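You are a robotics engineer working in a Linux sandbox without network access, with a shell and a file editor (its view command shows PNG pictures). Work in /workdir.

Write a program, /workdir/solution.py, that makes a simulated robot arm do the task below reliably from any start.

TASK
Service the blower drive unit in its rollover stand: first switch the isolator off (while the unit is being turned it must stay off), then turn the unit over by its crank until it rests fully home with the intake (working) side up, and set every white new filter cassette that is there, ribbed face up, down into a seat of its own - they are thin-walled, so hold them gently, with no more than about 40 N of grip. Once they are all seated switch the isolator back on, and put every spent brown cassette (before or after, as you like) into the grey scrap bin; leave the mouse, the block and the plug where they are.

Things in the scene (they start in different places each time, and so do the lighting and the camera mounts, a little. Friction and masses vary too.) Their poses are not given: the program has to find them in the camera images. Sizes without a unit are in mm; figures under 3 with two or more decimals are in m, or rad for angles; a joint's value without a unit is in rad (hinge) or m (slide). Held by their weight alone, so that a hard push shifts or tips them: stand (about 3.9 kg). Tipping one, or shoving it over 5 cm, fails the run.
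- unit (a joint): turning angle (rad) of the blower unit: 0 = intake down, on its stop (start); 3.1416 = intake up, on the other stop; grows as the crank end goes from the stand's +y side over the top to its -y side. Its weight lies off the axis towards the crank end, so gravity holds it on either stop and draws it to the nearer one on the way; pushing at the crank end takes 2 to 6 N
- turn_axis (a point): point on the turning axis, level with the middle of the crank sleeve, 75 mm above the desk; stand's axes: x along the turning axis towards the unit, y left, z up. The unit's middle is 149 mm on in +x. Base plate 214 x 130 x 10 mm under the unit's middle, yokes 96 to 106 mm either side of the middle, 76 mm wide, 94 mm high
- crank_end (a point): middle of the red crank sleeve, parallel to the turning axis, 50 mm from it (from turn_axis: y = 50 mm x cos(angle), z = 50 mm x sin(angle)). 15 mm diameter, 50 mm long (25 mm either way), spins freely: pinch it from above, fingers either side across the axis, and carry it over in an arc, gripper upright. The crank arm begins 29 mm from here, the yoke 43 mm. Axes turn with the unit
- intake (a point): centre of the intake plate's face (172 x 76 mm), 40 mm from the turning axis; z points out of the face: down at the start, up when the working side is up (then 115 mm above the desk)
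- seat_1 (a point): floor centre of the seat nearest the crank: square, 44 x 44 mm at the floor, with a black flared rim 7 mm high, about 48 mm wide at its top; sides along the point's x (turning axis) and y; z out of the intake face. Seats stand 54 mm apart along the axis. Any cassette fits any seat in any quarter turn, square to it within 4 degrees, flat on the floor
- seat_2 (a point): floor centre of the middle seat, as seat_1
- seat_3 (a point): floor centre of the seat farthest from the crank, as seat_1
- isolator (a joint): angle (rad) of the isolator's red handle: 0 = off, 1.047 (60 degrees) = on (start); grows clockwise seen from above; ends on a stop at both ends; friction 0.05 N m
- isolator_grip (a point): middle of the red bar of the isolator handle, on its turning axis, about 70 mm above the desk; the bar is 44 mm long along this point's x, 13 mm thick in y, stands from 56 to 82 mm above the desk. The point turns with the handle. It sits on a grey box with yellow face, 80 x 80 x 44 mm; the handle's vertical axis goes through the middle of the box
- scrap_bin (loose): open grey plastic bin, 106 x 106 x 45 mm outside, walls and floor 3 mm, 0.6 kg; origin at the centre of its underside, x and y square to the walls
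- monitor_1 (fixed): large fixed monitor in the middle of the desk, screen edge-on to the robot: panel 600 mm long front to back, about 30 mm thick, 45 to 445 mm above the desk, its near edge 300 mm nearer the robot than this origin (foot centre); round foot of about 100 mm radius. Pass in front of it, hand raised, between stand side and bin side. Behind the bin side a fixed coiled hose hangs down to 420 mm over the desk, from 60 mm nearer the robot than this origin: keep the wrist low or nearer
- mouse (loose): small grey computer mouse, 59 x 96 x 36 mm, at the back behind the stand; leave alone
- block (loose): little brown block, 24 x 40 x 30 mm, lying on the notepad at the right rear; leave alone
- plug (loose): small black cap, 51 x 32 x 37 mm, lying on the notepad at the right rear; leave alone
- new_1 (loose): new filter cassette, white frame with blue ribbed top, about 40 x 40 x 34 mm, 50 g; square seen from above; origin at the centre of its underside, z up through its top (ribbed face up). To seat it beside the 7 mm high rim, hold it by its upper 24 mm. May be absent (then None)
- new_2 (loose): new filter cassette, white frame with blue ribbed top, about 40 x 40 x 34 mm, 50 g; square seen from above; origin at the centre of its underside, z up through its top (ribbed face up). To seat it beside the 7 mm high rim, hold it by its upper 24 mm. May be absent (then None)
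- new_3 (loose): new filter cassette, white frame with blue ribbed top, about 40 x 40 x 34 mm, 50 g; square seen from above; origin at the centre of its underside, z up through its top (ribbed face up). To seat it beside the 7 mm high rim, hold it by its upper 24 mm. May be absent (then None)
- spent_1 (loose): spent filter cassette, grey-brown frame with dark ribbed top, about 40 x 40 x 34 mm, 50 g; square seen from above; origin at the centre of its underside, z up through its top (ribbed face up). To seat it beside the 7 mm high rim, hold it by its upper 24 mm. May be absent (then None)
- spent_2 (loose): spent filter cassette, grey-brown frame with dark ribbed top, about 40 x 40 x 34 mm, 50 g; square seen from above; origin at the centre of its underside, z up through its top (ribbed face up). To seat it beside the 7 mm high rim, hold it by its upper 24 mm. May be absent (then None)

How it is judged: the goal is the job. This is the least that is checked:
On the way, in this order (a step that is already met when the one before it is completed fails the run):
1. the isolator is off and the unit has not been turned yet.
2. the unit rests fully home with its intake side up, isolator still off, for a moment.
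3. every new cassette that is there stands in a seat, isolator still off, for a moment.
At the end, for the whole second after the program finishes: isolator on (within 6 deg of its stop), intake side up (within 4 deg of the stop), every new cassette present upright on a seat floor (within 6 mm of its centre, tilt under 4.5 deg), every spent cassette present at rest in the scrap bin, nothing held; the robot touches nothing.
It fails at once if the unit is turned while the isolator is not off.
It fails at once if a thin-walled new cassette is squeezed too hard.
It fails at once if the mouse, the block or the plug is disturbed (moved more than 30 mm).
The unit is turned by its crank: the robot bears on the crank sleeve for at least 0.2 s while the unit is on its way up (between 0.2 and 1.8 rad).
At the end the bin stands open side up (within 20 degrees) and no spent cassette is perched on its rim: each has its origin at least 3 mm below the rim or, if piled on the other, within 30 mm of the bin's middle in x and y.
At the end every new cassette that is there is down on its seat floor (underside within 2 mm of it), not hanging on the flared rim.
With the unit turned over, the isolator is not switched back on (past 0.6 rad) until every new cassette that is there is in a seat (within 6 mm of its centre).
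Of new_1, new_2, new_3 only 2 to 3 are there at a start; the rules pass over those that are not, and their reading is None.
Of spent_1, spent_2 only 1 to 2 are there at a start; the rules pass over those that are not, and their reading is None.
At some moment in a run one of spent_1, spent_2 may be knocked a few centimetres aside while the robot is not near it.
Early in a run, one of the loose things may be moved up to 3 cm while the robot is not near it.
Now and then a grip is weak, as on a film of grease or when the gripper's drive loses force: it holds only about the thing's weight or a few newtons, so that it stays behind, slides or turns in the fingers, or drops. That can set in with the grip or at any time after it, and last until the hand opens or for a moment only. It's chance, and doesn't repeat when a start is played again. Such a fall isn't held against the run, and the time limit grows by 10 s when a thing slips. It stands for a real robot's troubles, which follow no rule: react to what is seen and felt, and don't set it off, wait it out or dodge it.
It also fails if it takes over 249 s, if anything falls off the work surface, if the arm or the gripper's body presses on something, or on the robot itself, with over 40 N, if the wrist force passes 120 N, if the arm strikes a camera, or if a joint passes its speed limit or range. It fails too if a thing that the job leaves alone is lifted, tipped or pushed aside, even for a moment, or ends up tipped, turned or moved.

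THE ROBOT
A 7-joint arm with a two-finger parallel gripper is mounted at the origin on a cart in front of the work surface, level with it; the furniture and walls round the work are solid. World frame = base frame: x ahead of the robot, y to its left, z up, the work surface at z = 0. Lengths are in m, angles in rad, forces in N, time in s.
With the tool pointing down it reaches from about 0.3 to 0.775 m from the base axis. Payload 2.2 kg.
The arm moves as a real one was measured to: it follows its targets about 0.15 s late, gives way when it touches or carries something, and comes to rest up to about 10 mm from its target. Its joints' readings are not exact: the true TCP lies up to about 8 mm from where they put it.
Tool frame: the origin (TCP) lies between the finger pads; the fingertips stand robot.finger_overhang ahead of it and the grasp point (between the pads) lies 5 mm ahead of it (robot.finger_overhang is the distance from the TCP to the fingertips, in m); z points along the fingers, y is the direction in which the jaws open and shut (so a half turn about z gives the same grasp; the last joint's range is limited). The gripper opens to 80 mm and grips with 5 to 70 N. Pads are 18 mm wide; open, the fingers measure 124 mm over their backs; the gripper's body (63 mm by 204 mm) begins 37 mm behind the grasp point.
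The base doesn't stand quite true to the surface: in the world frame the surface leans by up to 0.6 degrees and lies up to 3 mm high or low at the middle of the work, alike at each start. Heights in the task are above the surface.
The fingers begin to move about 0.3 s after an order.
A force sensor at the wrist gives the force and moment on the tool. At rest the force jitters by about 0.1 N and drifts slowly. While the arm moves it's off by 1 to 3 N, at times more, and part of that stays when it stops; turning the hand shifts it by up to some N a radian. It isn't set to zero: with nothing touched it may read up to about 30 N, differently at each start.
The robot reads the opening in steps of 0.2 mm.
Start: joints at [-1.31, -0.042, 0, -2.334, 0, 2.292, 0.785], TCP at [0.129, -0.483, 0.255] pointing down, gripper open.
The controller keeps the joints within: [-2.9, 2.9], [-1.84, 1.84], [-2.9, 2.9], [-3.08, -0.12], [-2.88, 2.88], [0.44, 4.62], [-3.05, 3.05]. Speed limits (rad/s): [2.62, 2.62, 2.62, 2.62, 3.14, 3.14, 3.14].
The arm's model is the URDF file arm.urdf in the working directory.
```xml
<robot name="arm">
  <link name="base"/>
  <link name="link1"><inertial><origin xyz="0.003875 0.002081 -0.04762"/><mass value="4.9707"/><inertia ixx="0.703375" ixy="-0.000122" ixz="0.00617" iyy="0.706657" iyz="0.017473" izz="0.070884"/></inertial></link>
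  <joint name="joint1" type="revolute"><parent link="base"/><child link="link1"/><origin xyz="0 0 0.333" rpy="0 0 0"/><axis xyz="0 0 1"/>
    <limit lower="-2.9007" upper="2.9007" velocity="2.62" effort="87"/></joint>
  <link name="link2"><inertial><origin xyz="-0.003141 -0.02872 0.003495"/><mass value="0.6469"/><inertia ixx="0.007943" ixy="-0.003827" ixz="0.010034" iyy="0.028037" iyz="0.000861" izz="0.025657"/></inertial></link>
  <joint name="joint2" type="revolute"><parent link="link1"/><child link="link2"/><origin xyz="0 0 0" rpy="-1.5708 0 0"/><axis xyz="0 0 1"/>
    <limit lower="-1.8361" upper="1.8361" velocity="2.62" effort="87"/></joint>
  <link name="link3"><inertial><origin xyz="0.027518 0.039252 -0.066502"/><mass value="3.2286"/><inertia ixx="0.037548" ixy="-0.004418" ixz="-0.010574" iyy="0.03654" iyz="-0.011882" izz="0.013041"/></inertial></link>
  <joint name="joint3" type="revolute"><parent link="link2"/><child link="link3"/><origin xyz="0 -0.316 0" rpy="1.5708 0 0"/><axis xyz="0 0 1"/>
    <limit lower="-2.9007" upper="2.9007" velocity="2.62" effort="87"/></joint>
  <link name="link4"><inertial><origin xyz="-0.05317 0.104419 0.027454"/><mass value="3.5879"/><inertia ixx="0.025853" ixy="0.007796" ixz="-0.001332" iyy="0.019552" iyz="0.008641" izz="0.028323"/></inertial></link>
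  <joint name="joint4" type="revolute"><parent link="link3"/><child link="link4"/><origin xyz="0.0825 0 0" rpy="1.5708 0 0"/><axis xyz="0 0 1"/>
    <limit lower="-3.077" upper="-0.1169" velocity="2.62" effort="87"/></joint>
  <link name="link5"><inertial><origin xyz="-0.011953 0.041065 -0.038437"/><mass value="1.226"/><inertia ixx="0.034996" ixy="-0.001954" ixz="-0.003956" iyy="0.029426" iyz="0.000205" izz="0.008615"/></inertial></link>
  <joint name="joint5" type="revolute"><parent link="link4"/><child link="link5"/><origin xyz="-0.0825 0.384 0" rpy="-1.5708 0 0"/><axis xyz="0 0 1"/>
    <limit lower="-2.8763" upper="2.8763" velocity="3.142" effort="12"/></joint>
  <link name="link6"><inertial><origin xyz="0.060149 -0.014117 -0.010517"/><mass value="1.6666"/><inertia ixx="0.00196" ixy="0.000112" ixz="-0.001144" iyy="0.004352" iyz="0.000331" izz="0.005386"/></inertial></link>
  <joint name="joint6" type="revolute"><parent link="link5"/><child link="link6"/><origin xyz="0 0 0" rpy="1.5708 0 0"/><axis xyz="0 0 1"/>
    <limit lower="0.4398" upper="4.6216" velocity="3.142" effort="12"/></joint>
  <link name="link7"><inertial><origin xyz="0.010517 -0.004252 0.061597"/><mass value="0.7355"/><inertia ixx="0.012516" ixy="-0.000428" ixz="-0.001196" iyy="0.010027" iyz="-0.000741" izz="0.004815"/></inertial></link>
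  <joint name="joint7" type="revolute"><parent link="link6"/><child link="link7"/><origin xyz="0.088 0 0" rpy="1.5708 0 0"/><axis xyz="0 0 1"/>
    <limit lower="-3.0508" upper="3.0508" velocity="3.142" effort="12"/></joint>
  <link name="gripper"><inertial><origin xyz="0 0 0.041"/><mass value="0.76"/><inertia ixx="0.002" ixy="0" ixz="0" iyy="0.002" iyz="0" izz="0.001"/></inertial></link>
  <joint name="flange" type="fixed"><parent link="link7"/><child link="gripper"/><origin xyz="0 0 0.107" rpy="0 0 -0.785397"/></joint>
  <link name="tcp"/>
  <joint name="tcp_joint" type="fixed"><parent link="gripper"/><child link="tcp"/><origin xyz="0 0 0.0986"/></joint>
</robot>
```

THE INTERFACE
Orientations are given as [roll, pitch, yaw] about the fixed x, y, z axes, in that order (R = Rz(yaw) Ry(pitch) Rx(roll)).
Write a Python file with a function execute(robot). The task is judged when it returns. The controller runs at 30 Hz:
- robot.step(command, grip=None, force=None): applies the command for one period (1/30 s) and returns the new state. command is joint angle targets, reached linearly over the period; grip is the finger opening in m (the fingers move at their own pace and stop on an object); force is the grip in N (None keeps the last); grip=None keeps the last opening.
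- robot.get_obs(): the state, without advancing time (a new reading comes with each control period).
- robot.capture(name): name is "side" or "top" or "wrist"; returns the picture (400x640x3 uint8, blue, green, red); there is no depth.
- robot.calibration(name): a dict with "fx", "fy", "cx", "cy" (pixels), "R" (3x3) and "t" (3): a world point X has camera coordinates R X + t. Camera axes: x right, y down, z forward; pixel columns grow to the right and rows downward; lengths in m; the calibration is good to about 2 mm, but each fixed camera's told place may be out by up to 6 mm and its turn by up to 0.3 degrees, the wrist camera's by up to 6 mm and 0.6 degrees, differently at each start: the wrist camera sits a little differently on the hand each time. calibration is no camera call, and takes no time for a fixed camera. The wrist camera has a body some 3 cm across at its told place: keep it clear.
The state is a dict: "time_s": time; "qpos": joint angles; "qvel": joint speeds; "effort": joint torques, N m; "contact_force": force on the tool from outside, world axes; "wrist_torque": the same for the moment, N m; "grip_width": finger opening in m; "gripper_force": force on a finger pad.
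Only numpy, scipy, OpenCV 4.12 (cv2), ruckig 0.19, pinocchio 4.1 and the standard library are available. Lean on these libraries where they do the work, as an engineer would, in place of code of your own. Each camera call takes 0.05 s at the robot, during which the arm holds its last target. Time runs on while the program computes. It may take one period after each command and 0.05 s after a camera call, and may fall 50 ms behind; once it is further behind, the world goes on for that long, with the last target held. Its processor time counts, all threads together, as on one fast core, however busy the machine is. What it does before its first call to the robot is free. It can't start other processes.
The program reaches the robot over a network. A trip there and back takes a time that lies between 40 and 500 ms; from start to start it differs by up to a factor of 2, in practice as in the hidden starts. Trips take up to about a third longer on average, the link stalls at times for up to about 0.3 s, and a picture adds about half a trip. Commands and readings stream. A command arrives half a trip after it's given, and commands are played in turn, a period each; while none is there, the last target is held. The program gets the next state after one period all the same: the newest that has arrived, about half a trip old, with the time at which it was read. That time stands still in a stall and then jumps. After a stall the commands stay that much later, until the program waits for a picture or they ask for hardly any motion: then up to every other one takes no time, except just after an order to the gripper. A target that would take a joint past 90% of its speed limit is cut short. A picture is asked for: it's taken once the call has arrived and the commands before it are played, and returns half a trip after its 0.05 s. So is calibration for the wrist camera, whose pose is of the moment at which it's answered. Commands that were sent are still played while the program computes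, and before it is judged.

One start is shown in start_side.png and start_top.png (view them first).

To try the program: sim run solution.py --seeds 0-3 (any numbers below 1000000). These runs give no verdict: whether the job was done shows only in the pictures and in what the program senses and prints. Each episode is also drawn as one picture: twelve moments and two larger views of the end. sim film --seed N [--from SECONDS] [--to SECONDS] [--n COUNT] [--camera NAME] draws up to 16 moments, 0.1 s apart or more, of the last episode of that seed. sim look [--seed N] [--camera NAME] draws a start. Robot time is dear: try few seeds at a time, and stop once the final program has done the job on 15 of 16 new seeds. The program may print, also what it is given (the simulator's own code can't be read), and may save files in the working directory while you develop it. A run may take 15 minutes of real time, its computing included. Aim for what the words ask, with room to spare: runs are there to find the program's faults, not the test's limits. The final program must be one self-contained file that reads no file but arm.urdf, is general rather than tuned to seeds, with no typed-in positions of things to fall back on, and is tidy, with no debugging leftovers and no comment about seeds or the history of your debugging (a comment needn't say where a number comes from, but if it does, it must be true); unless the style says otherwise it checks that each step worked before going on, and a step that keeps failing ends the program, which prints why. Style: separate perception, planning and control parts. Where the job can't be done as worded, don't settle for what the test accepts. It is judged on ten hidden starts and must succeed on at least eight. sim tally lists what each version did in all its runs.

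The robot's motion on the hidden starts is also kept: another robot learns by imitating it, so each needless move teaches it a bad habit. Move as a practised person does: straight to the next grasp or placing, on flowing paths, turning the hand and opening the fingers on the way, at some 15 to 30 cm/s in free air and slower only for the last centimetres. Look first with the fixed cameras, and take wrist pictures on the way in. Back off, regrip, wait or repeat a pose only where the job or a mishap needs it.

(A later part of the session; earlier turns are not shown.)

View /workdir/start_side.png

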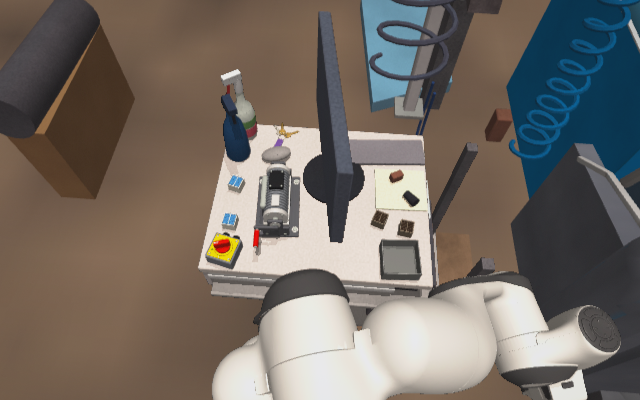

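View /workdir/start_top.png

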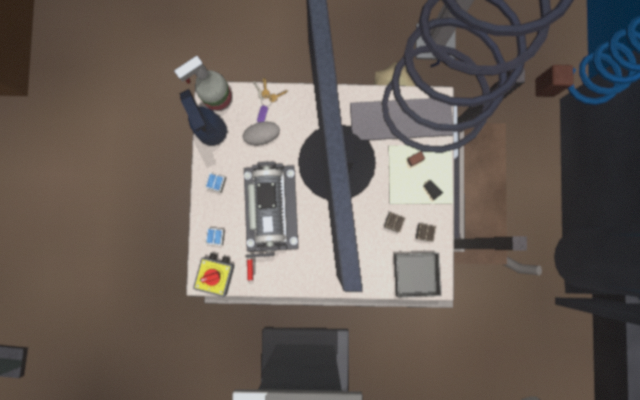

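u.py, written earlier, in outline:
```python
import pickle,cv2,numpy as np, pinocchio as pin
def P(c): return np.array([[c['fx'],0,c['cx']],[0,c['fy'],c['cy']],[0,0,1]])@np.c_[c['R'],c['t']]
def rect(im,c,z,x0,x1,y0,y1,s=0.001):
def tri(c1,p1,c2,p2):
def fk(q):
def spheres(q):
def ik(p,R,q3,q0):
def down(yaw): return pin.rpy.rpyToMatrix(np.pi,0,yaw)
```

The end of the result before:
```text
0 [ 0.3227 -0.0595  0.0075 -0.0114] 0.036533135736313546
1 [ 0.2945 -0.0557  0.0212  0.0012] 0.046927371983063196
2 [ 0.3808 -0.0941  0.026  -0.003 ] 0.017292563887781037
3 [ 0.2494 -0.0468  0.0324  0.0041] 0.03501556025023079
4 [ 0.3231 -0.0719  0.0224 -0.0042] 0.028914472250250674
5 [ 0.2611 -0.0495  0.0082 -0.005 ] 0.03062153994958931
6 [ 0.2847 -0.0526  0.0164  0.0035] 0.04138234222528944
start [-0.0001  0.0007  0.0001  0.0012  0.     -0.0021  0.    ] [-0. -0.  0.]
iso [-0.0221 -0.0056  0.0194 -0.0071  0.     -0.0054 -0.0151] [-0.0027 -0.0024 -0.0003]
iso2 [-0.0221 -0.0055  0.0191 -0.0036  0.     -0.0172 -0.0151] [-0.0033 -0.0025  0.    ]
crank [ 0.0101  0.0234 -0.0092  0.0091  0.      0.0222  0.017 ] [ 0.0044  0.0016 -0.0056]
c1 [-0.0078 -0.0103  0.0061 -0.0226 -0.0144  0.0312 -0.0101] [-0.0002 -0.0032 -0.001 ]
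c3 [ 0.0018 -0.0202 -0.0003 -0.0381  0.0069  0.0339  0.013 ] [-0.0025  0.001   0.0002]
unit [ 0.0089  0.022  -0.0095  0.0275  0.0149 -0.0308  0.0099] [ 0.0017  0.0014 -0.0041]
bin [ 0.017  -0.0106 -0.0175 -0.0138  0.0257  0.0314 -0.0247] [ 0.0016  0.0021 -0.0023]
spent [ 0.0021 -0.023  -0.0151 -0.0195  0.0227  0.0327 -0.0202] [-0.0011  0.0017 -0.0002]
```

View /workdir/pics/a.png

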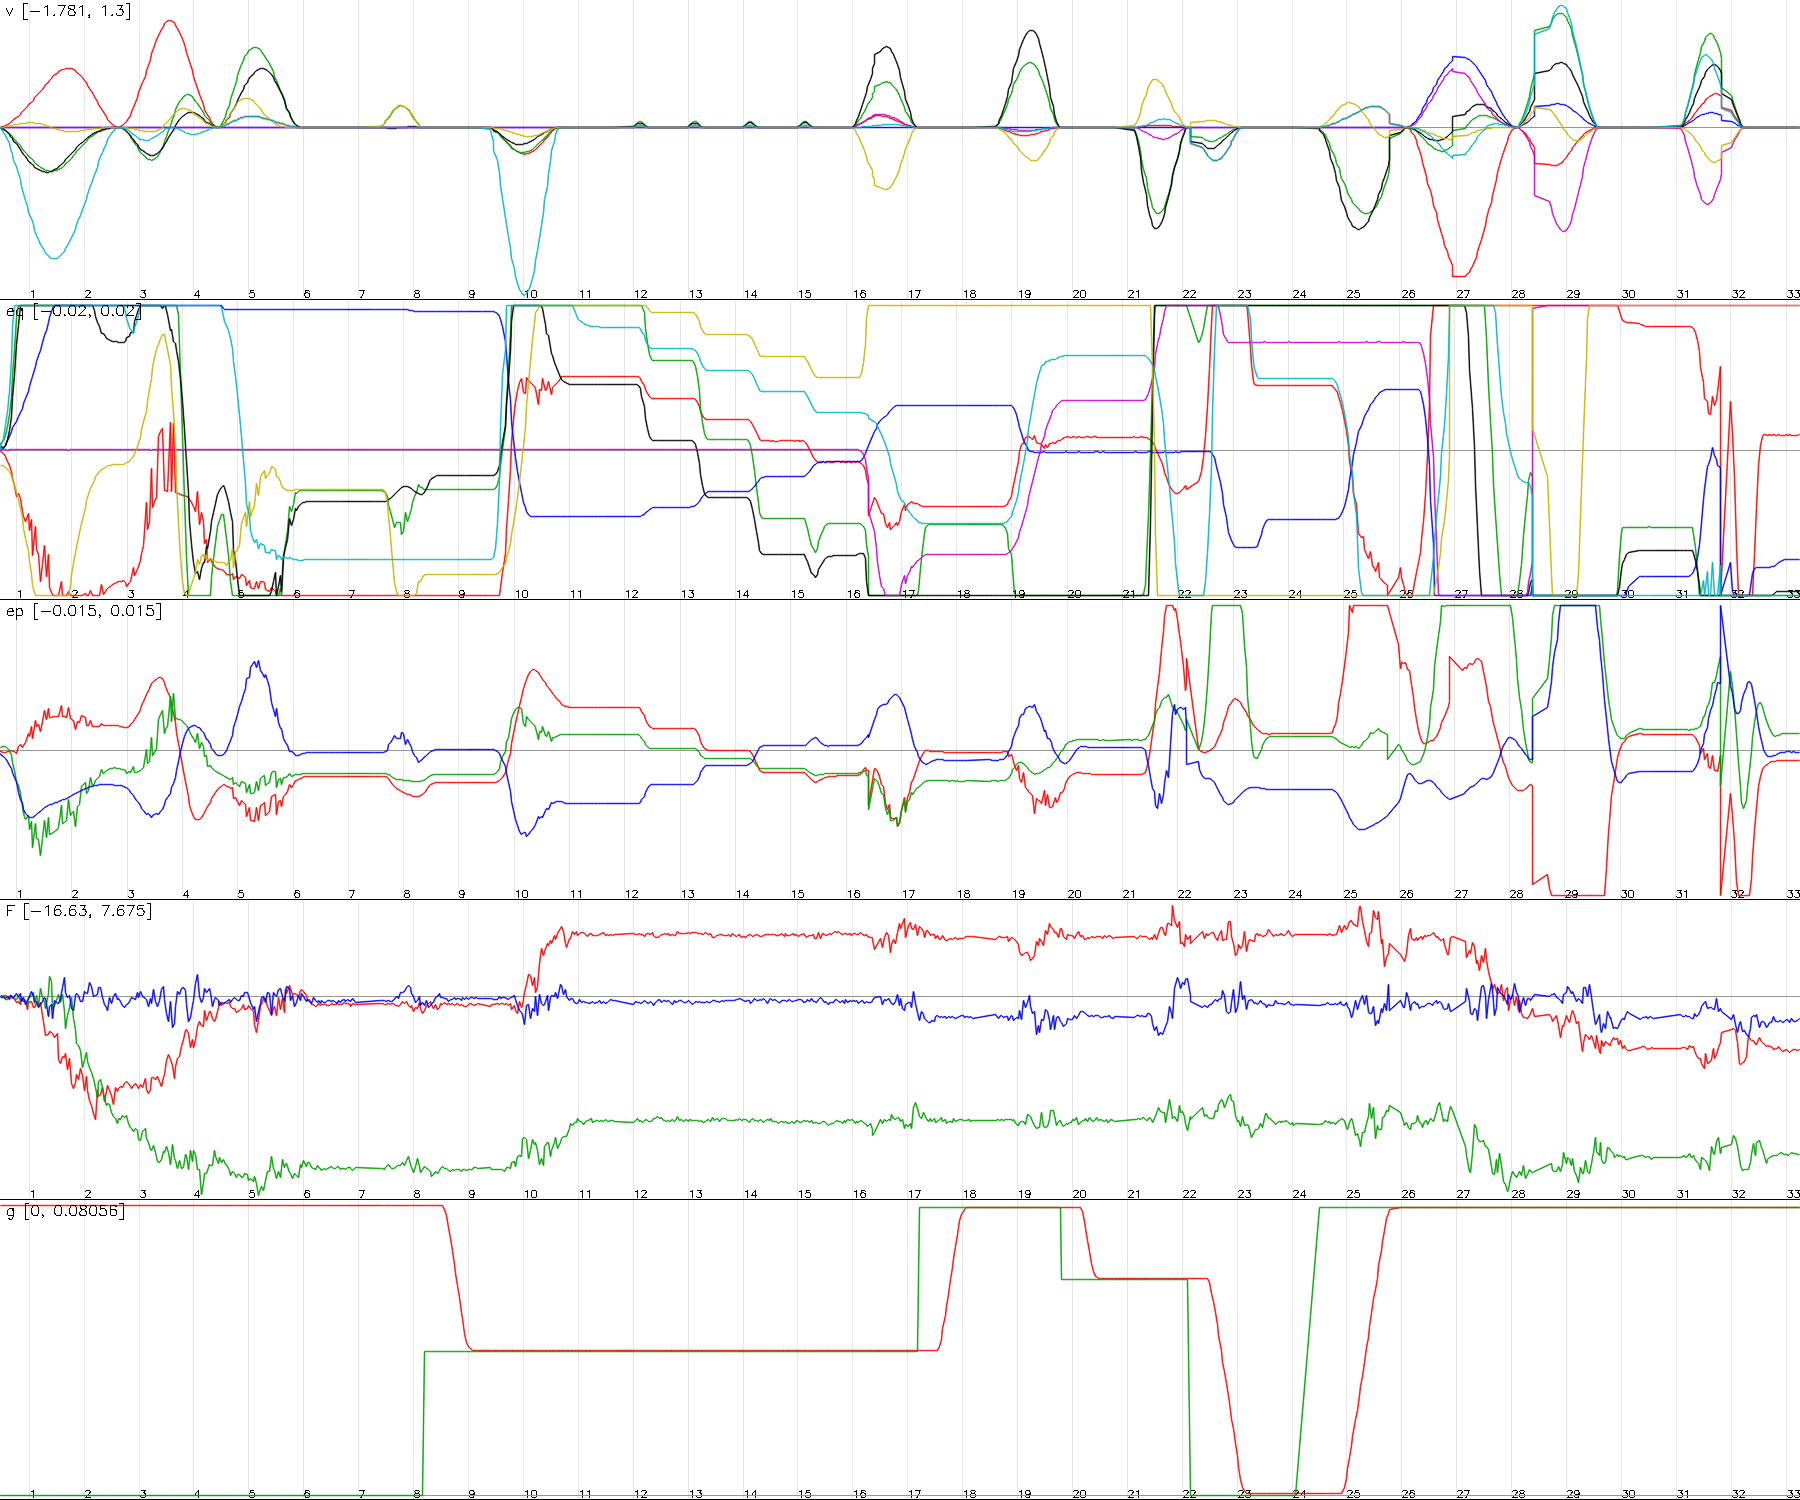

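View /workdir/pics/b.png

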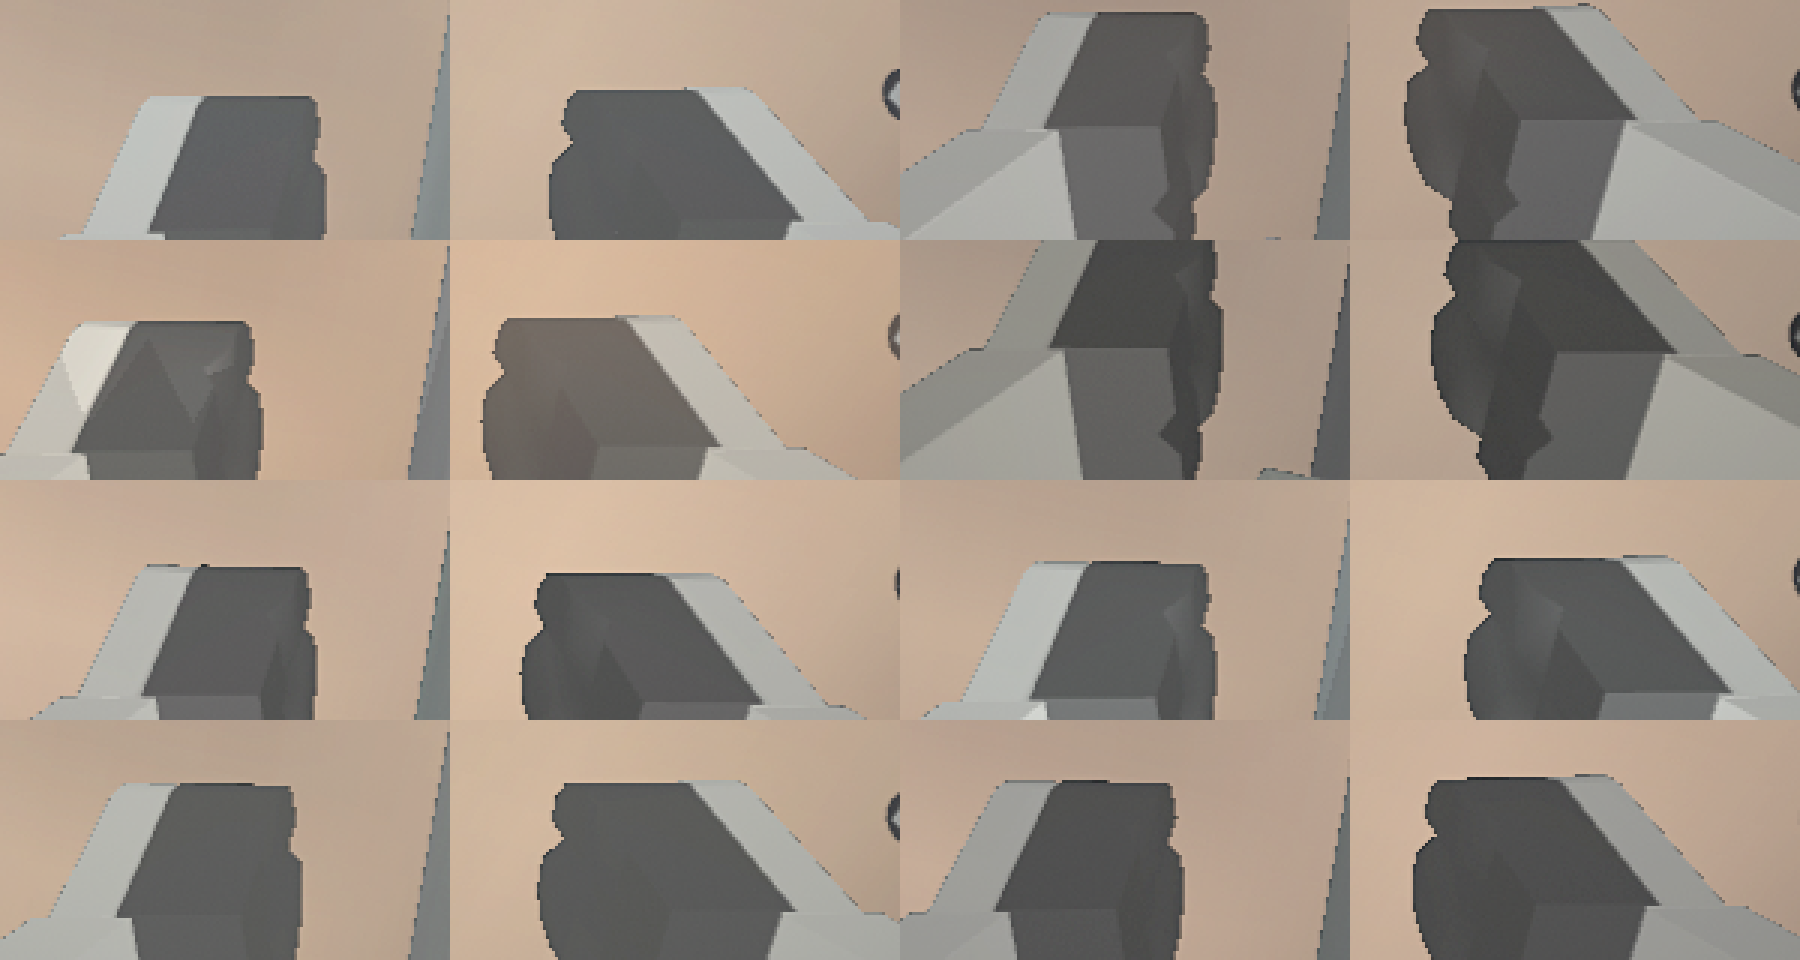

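```bash
cd /workdir; cat > v.py <<'E'
from u import *
log,pics=pickle.load(open('data/ex1.pkl','rb'))
Q=np.array([l[0] for l in log]); M=np.array([l[1]['qpos'] for l in log]); t=np.array([l[1]['time_s'] for l in log]); E=np.array([l[1]['effort'] for l in log]);W=np.array([l[1]['qvel'] for l in log])
Kq=np.diag([40,30,50,25,35,25,10.]);Kx=np.diag([750,750,750,15,15,15.])
rest=[i for i in range(25,len(t)-1) if np.abs(Q[i]-Q[i-18]).max()<1e-4 and np.abs(Q[i+1]-Q[i]).max()>1e-7]
rest=[i for i in range(25,len(t)-1) if np.abs(Q[i]-Q[i-19]).max()<1e-4 and np.abs(Q[i+1]-Q[i]).max()>1e-5]
fl=m.getFrameId('gripper')
for i in rest:
    g=pin.computeGeneralizedGravity(m,D,M[i]).copy()
    out=[]
    for f in (fl,fid):
        J=pin.computeFrameJacobian(m,D,M[i],f,pin.LOCAL_WORLD_ALIGNED); out.append(((Kq+J.T@Kx@J)@(Q[i]-M[i])).round(2))
    print(round(t[i],1),(E[i]-g).round(2),*out)
G=np.array([pin.computeGeneralizedGravity(m,D,q).copy() for q in M])
plot([('eff%d'%j,t,np.c_[E[:,j]-G[:,j],np.tanh(W[:,j]/.02)]) for j in range(7)]+[('dt',t[1:],np.diff(t))],'pics/a.png',H=180)
E
python v.py
```

View /workdir/pics/a.png

```text
6.9 [ 1.04 -0.11 -0.81  1.18  0.08  0.49  0.38] [ 1.14 -0.22 -0.71  1.18  0.12  0.49  0.33] [ 1.04 -0.52 -0.8   1.64  0.16  0.8   0.33]
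7.4 [ 1.05 -0.1  -0.81  1.16  0.07  0.48  0.39] [ 1.14 -0.21 -0.71  1.18  0.12  0.49  0.33] [ 1.04 -0.51 -0.8   1.63  0.16  0.8   0.33]
9.2 [ 1.04 -0.2  -0.79  1.11  0.1   0.85  0.35] [ 1.15 -0.29 -0.68  1.12  0.1   0.87  0.32] [ 0.98 -0.73 -0.84  1.88  0.13  1.3   0.32]
11.7 [-0.32 -2.21  0.55  0.02 -0.22 -0.55 -0.37] [-0.29 -2.26  0.57 -0.01 -0.19 -0.61 -0.41] [-0.26 -1.87  0.6  -0.59 -0.21 -1.01 -0.41]
13.0 [ 0.06 -1.33  0.74  0.43 -0.2  -0.41 -0.34] [ 0.07 -1.39  0.75  0.37 -0.19 -0.47 -0.36] [ 0.09 -1.18  0.78 -0.02 -0.18 -0.69 -0.36]
14.0 [ 0.26 -0.46  0.71  0.83 -0.2  -0.27 -0.29] [ 0.28 -0.53  0.74  0.77 -0.17 -0.33 -0.3 ] [ 0.3  -0.5   0.76  0.55 -0.15 -0.37 -0.3 ]
15.0 [ 0.46  0.35  0.71  1.23 -0.19 -0.14 -0.22] [ 0.5   0.31  0.74  1.18 -0.16 -0.19 -0.24] [ 0.51  0.16  0.76  1.15 -0.11 -0.05 -0.24]
16.0 [ 0.69  0.33  0.71  1.38 -0.18 -0.   -0.15] [ 0.73  0.28  0.75  1.3  -0.14 -0.06 -0.18] [ 0.74  0.07  0.77  1.38 -0.08  0.14 -0.18]
18.2 [ 0.81  0.14  0.28  1.34  0.79 -0.72  0.36] [ 0.87  0.12  0.29  1.27  0.81 -0.76  0.35] [ 1.27 -0.01  0.78  1.01  1.01 -0.83  0.35]
20.8 [-0.53  0.72 -0.42  1.39 -0.46 -0.71 -0.36] [-0.49  0.75 -0.37  1.33 -0.46 -0.77 -0.36] [-0.73  0.6  -0.65  1.25 -0.59 -0.73 -0.36]
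24.1 [-0.29 -2.81  0.46  0.12 -0.81  1.1  -0.36] [-0.24 -2.87  0.54  0.1  -0.81  1.06 -0.39] [-0.63 -2.73  0.14  0.48 -0.9   1.12 -0.39]
30.6 [-1.1  -0.4   0.7   1.24 -0.97 -0.76  0.38] [-1.3  -0.25  0.46  1.25 -0.91 -0.78  0.36] [-1.65 -0.36  0.06  0.9  -1.01 -0.96  0.36]
```

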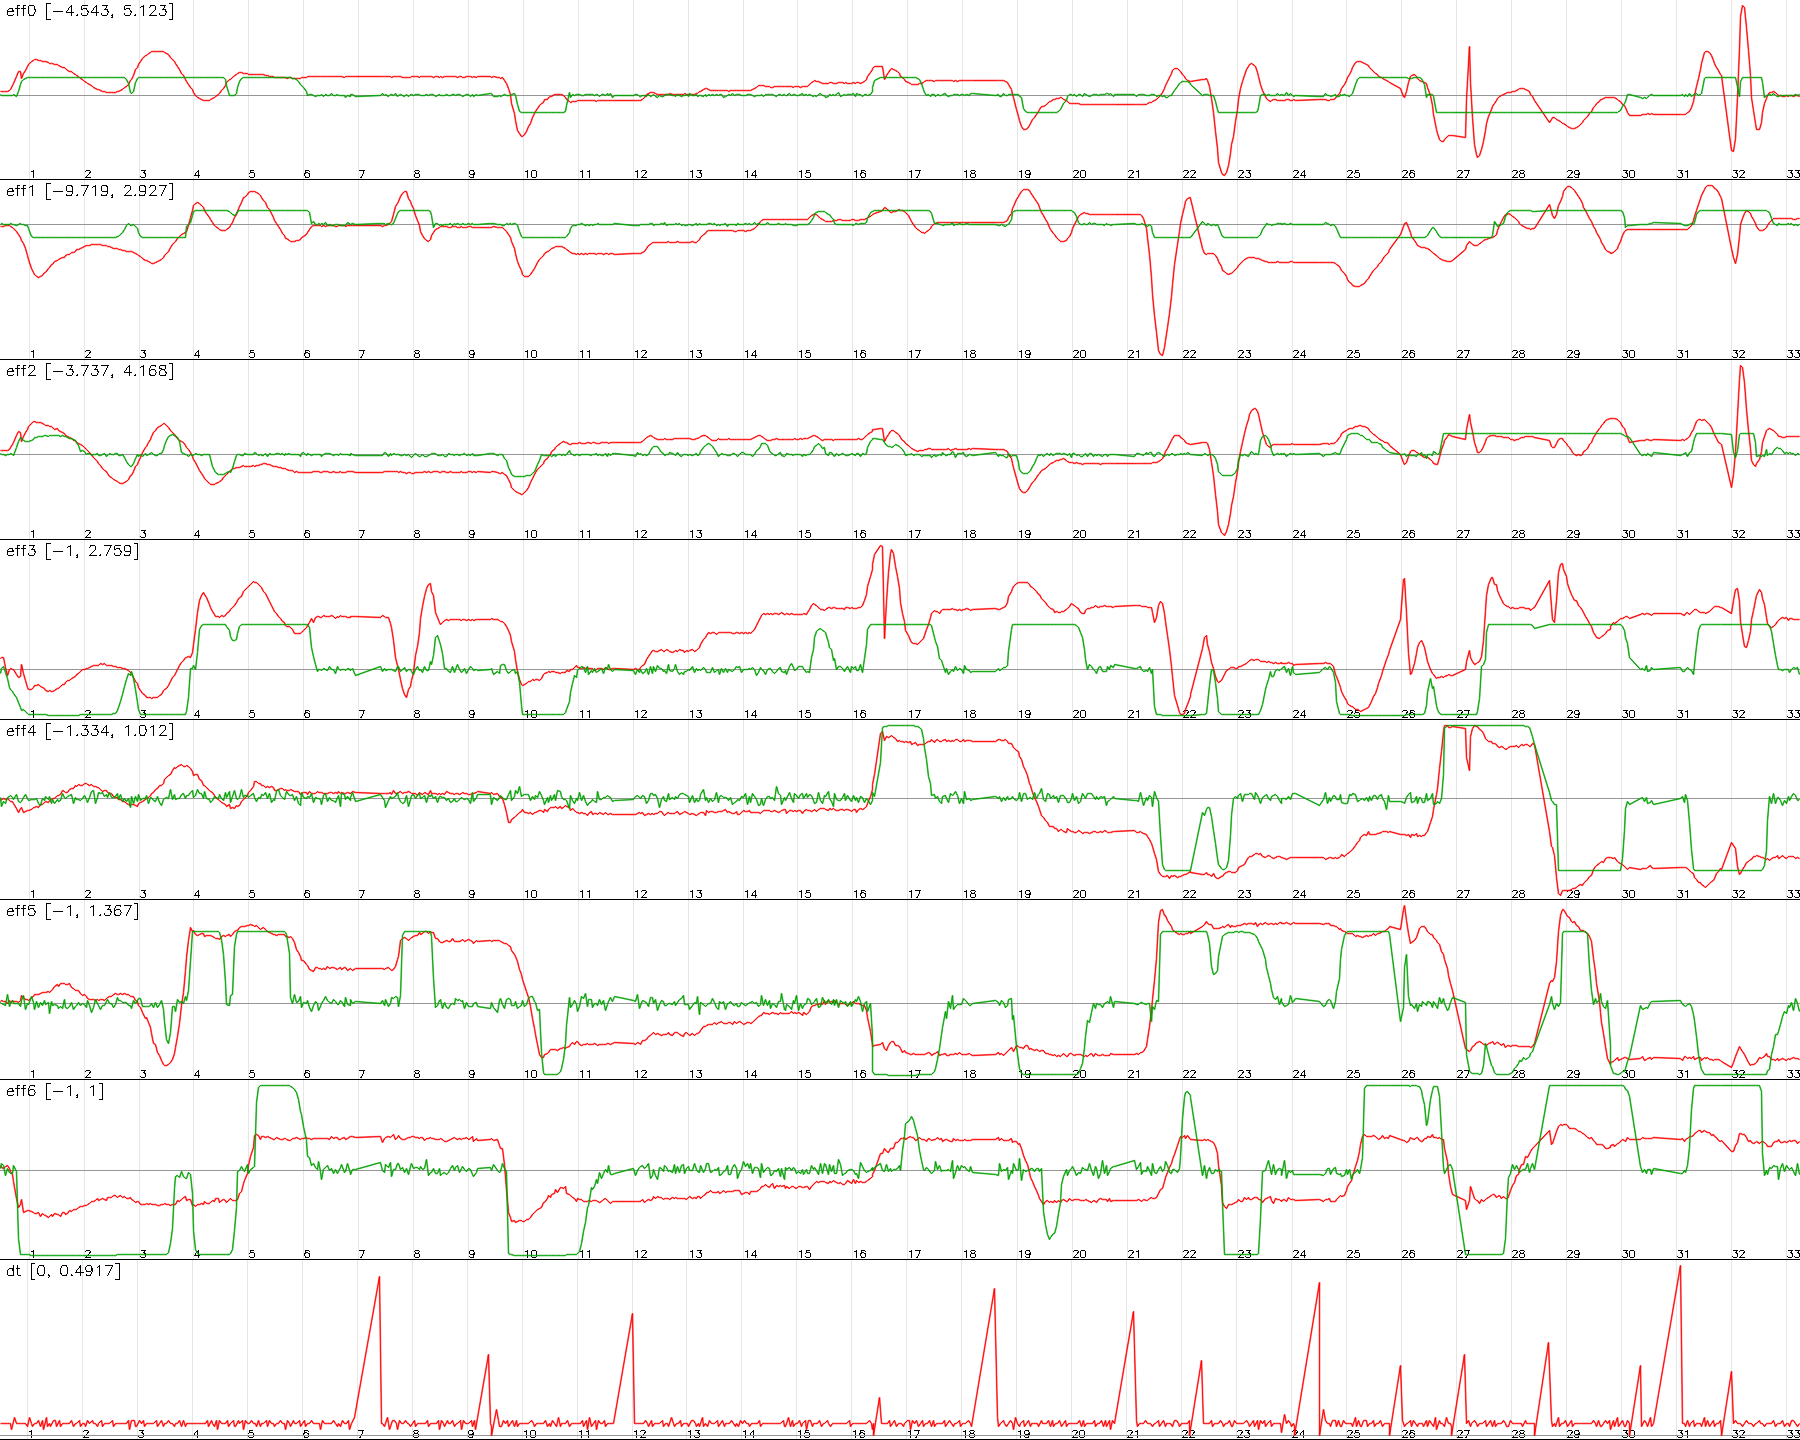

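```bash
cd /workdir; cat > v.py <<'E'
from u import *
from scipy.signal import savgol_filter
from scipy.interpolate import CubicSpline
log,pics=pickle.load(open('data/ex1.pkl','rb'))
Q=np.array([l[0] for l in log]); M=np.array([l[1]['qpos'] for l in log]); t=np.array([l[1]['time_s'] for l in log]); E=np.array([l[1]['effort'] for l in log]);W=np.array([l[1]['qvel'] for l in log])
Kq=np.diag([40,30,50,25,35,25,10.]);Kx=np.diag([750,750,750,15,15,15.]);Dq=np.diag([4,6,5,5,3,2,1.]);Dx=np.diag([37,37,37,2,2,2.])
fl=m.getFrameId('gripper')
n=180
tt=np.polyval(np.polyfit(np.arange(n),t[:n],1),np.arange(n)); print((t[:n]-tt).std())
for d in np.arange(0.06,.2,.01):
    R=[];A=[]
    for i in range(10,n):
        qc=np.array([np.interp(t[i]-d,tt,Q[:n,j]) for j in range(7)])
        J=pin.computeFrameJacobian(m,D,M[i],fl,pin.LOCAL_WORLD_ALIGNED)
        R.append((Kq+J.T@Kx@J)@(qc-M[i])+pin.computeGeneralizedGravity(m,D,M[i])-E[i]); A.append(np.c_[Dq@W[i],J.T@Dx@J@W[i]])
    R=np.concatenate(R);A=np.vstack(A); w=np.linalg.lstsq(A,R,rcond=None)[0]; print(round(d,2),w,(R-A@w).std(),(R-A.sum(1)).std())
ok=np.r_[True,np.diff(t)>0.01]; t,M,E,W=t[ok],M[ok],E[ok],W[ok]
Ac=np.gradient(savgol_filter(W,5,2,axis=0),t,axis=0)
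r=np.array([E[i]-pin.rnea(m,D,M[i],W[i],Ac[i]) for i in range(len(t))]); G=np.array([pin.computeGeneralizedGravity(m,D,q).copy() for q in M])
for j in range(7):
    k=(np.abs(W[:,j])>.015)&(t<26.5); A=np.c_[np.ones(len(t)),np.sign(W[:,j]),W[:,j],Ac[:,j]][k]; w=np.linalg.lstsq(A,r[k,j],rcond=None)[0]; print(j,w,(r[k,j]-A@w).std())
plot([('fr%d'%j,t,np.c_[np.clip(r[:,j],-3,3),np.tanh(W[:,j]/.02)]) for j in range(7)],'pics/a.png',H=200)
E
python v.py
```

View /workdir/pics/a.png

```text
0.0046866864043142095
0.06 [1.5333 2.363 ] 1.045412145710324 3.2635226593405573
0.07 [1.4755 2.2196] 0.9303843753882532 2.9205754603523477
0.08 [1.4151 2.0763] 0.8283215048774691 2.5797844025637655
0.09 [1.3542 1.9331] 0.7347954982983665 2.2416303223788536
0.1 [1.2925 1.7901] 0.6532192982013493 1.907339013907664
0.11 [1.228  1.6472] 0.5910408859520863 1.5788995086370803
0.12 [1.1625 1.5046] 0.5450935530269039 1.2601556153022462
0.13 [1.0969 1.3621] 0.5173494875139302 0.9599175610569153
0.14 [1.0288 1.2199] 0.510271865499544 0.7009012569296028
0.15 [0.9593 1.0782] 0.5197239662516155 0.5437990146627855
0.16 [0.8895 0.9366] 0.5438559640273082 0.5778389414126139
0.17 [0.8184 0.7954] 0.5783628563849533 0.7768804824216403
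0.18 [0.7454 0.6548] 0.617590511874775 1.0490185028662729
0.19 [0.6721 0.5145] 0.6622392796550066 1.3512495381478153
0.2 [0.5981 0.3745] 0.7106050208097848 1.6670723840924415
0 [0.0268 1.0215 0.2169 0.1214] 0.1548119546520122
1 [-1.0148  1.4171  0.4288  0.1499] 0.3901709873109543
2 [-0.0982  0.8569 -0.6938 -0.0483] 0.17662280865535895
3 [0.6958 0.6833 0.1813 0.0747] 0.1788106868677562
4 [-0.1267  0.933  -0.0636  0.0681] 0.017895796388899616
5 [ 0.179   0.8543 -0.0737  0.0284] 0.05671585349093752
6 [-0.003   0.3713  0.0591  0.0381] 0.020806757617812595
```

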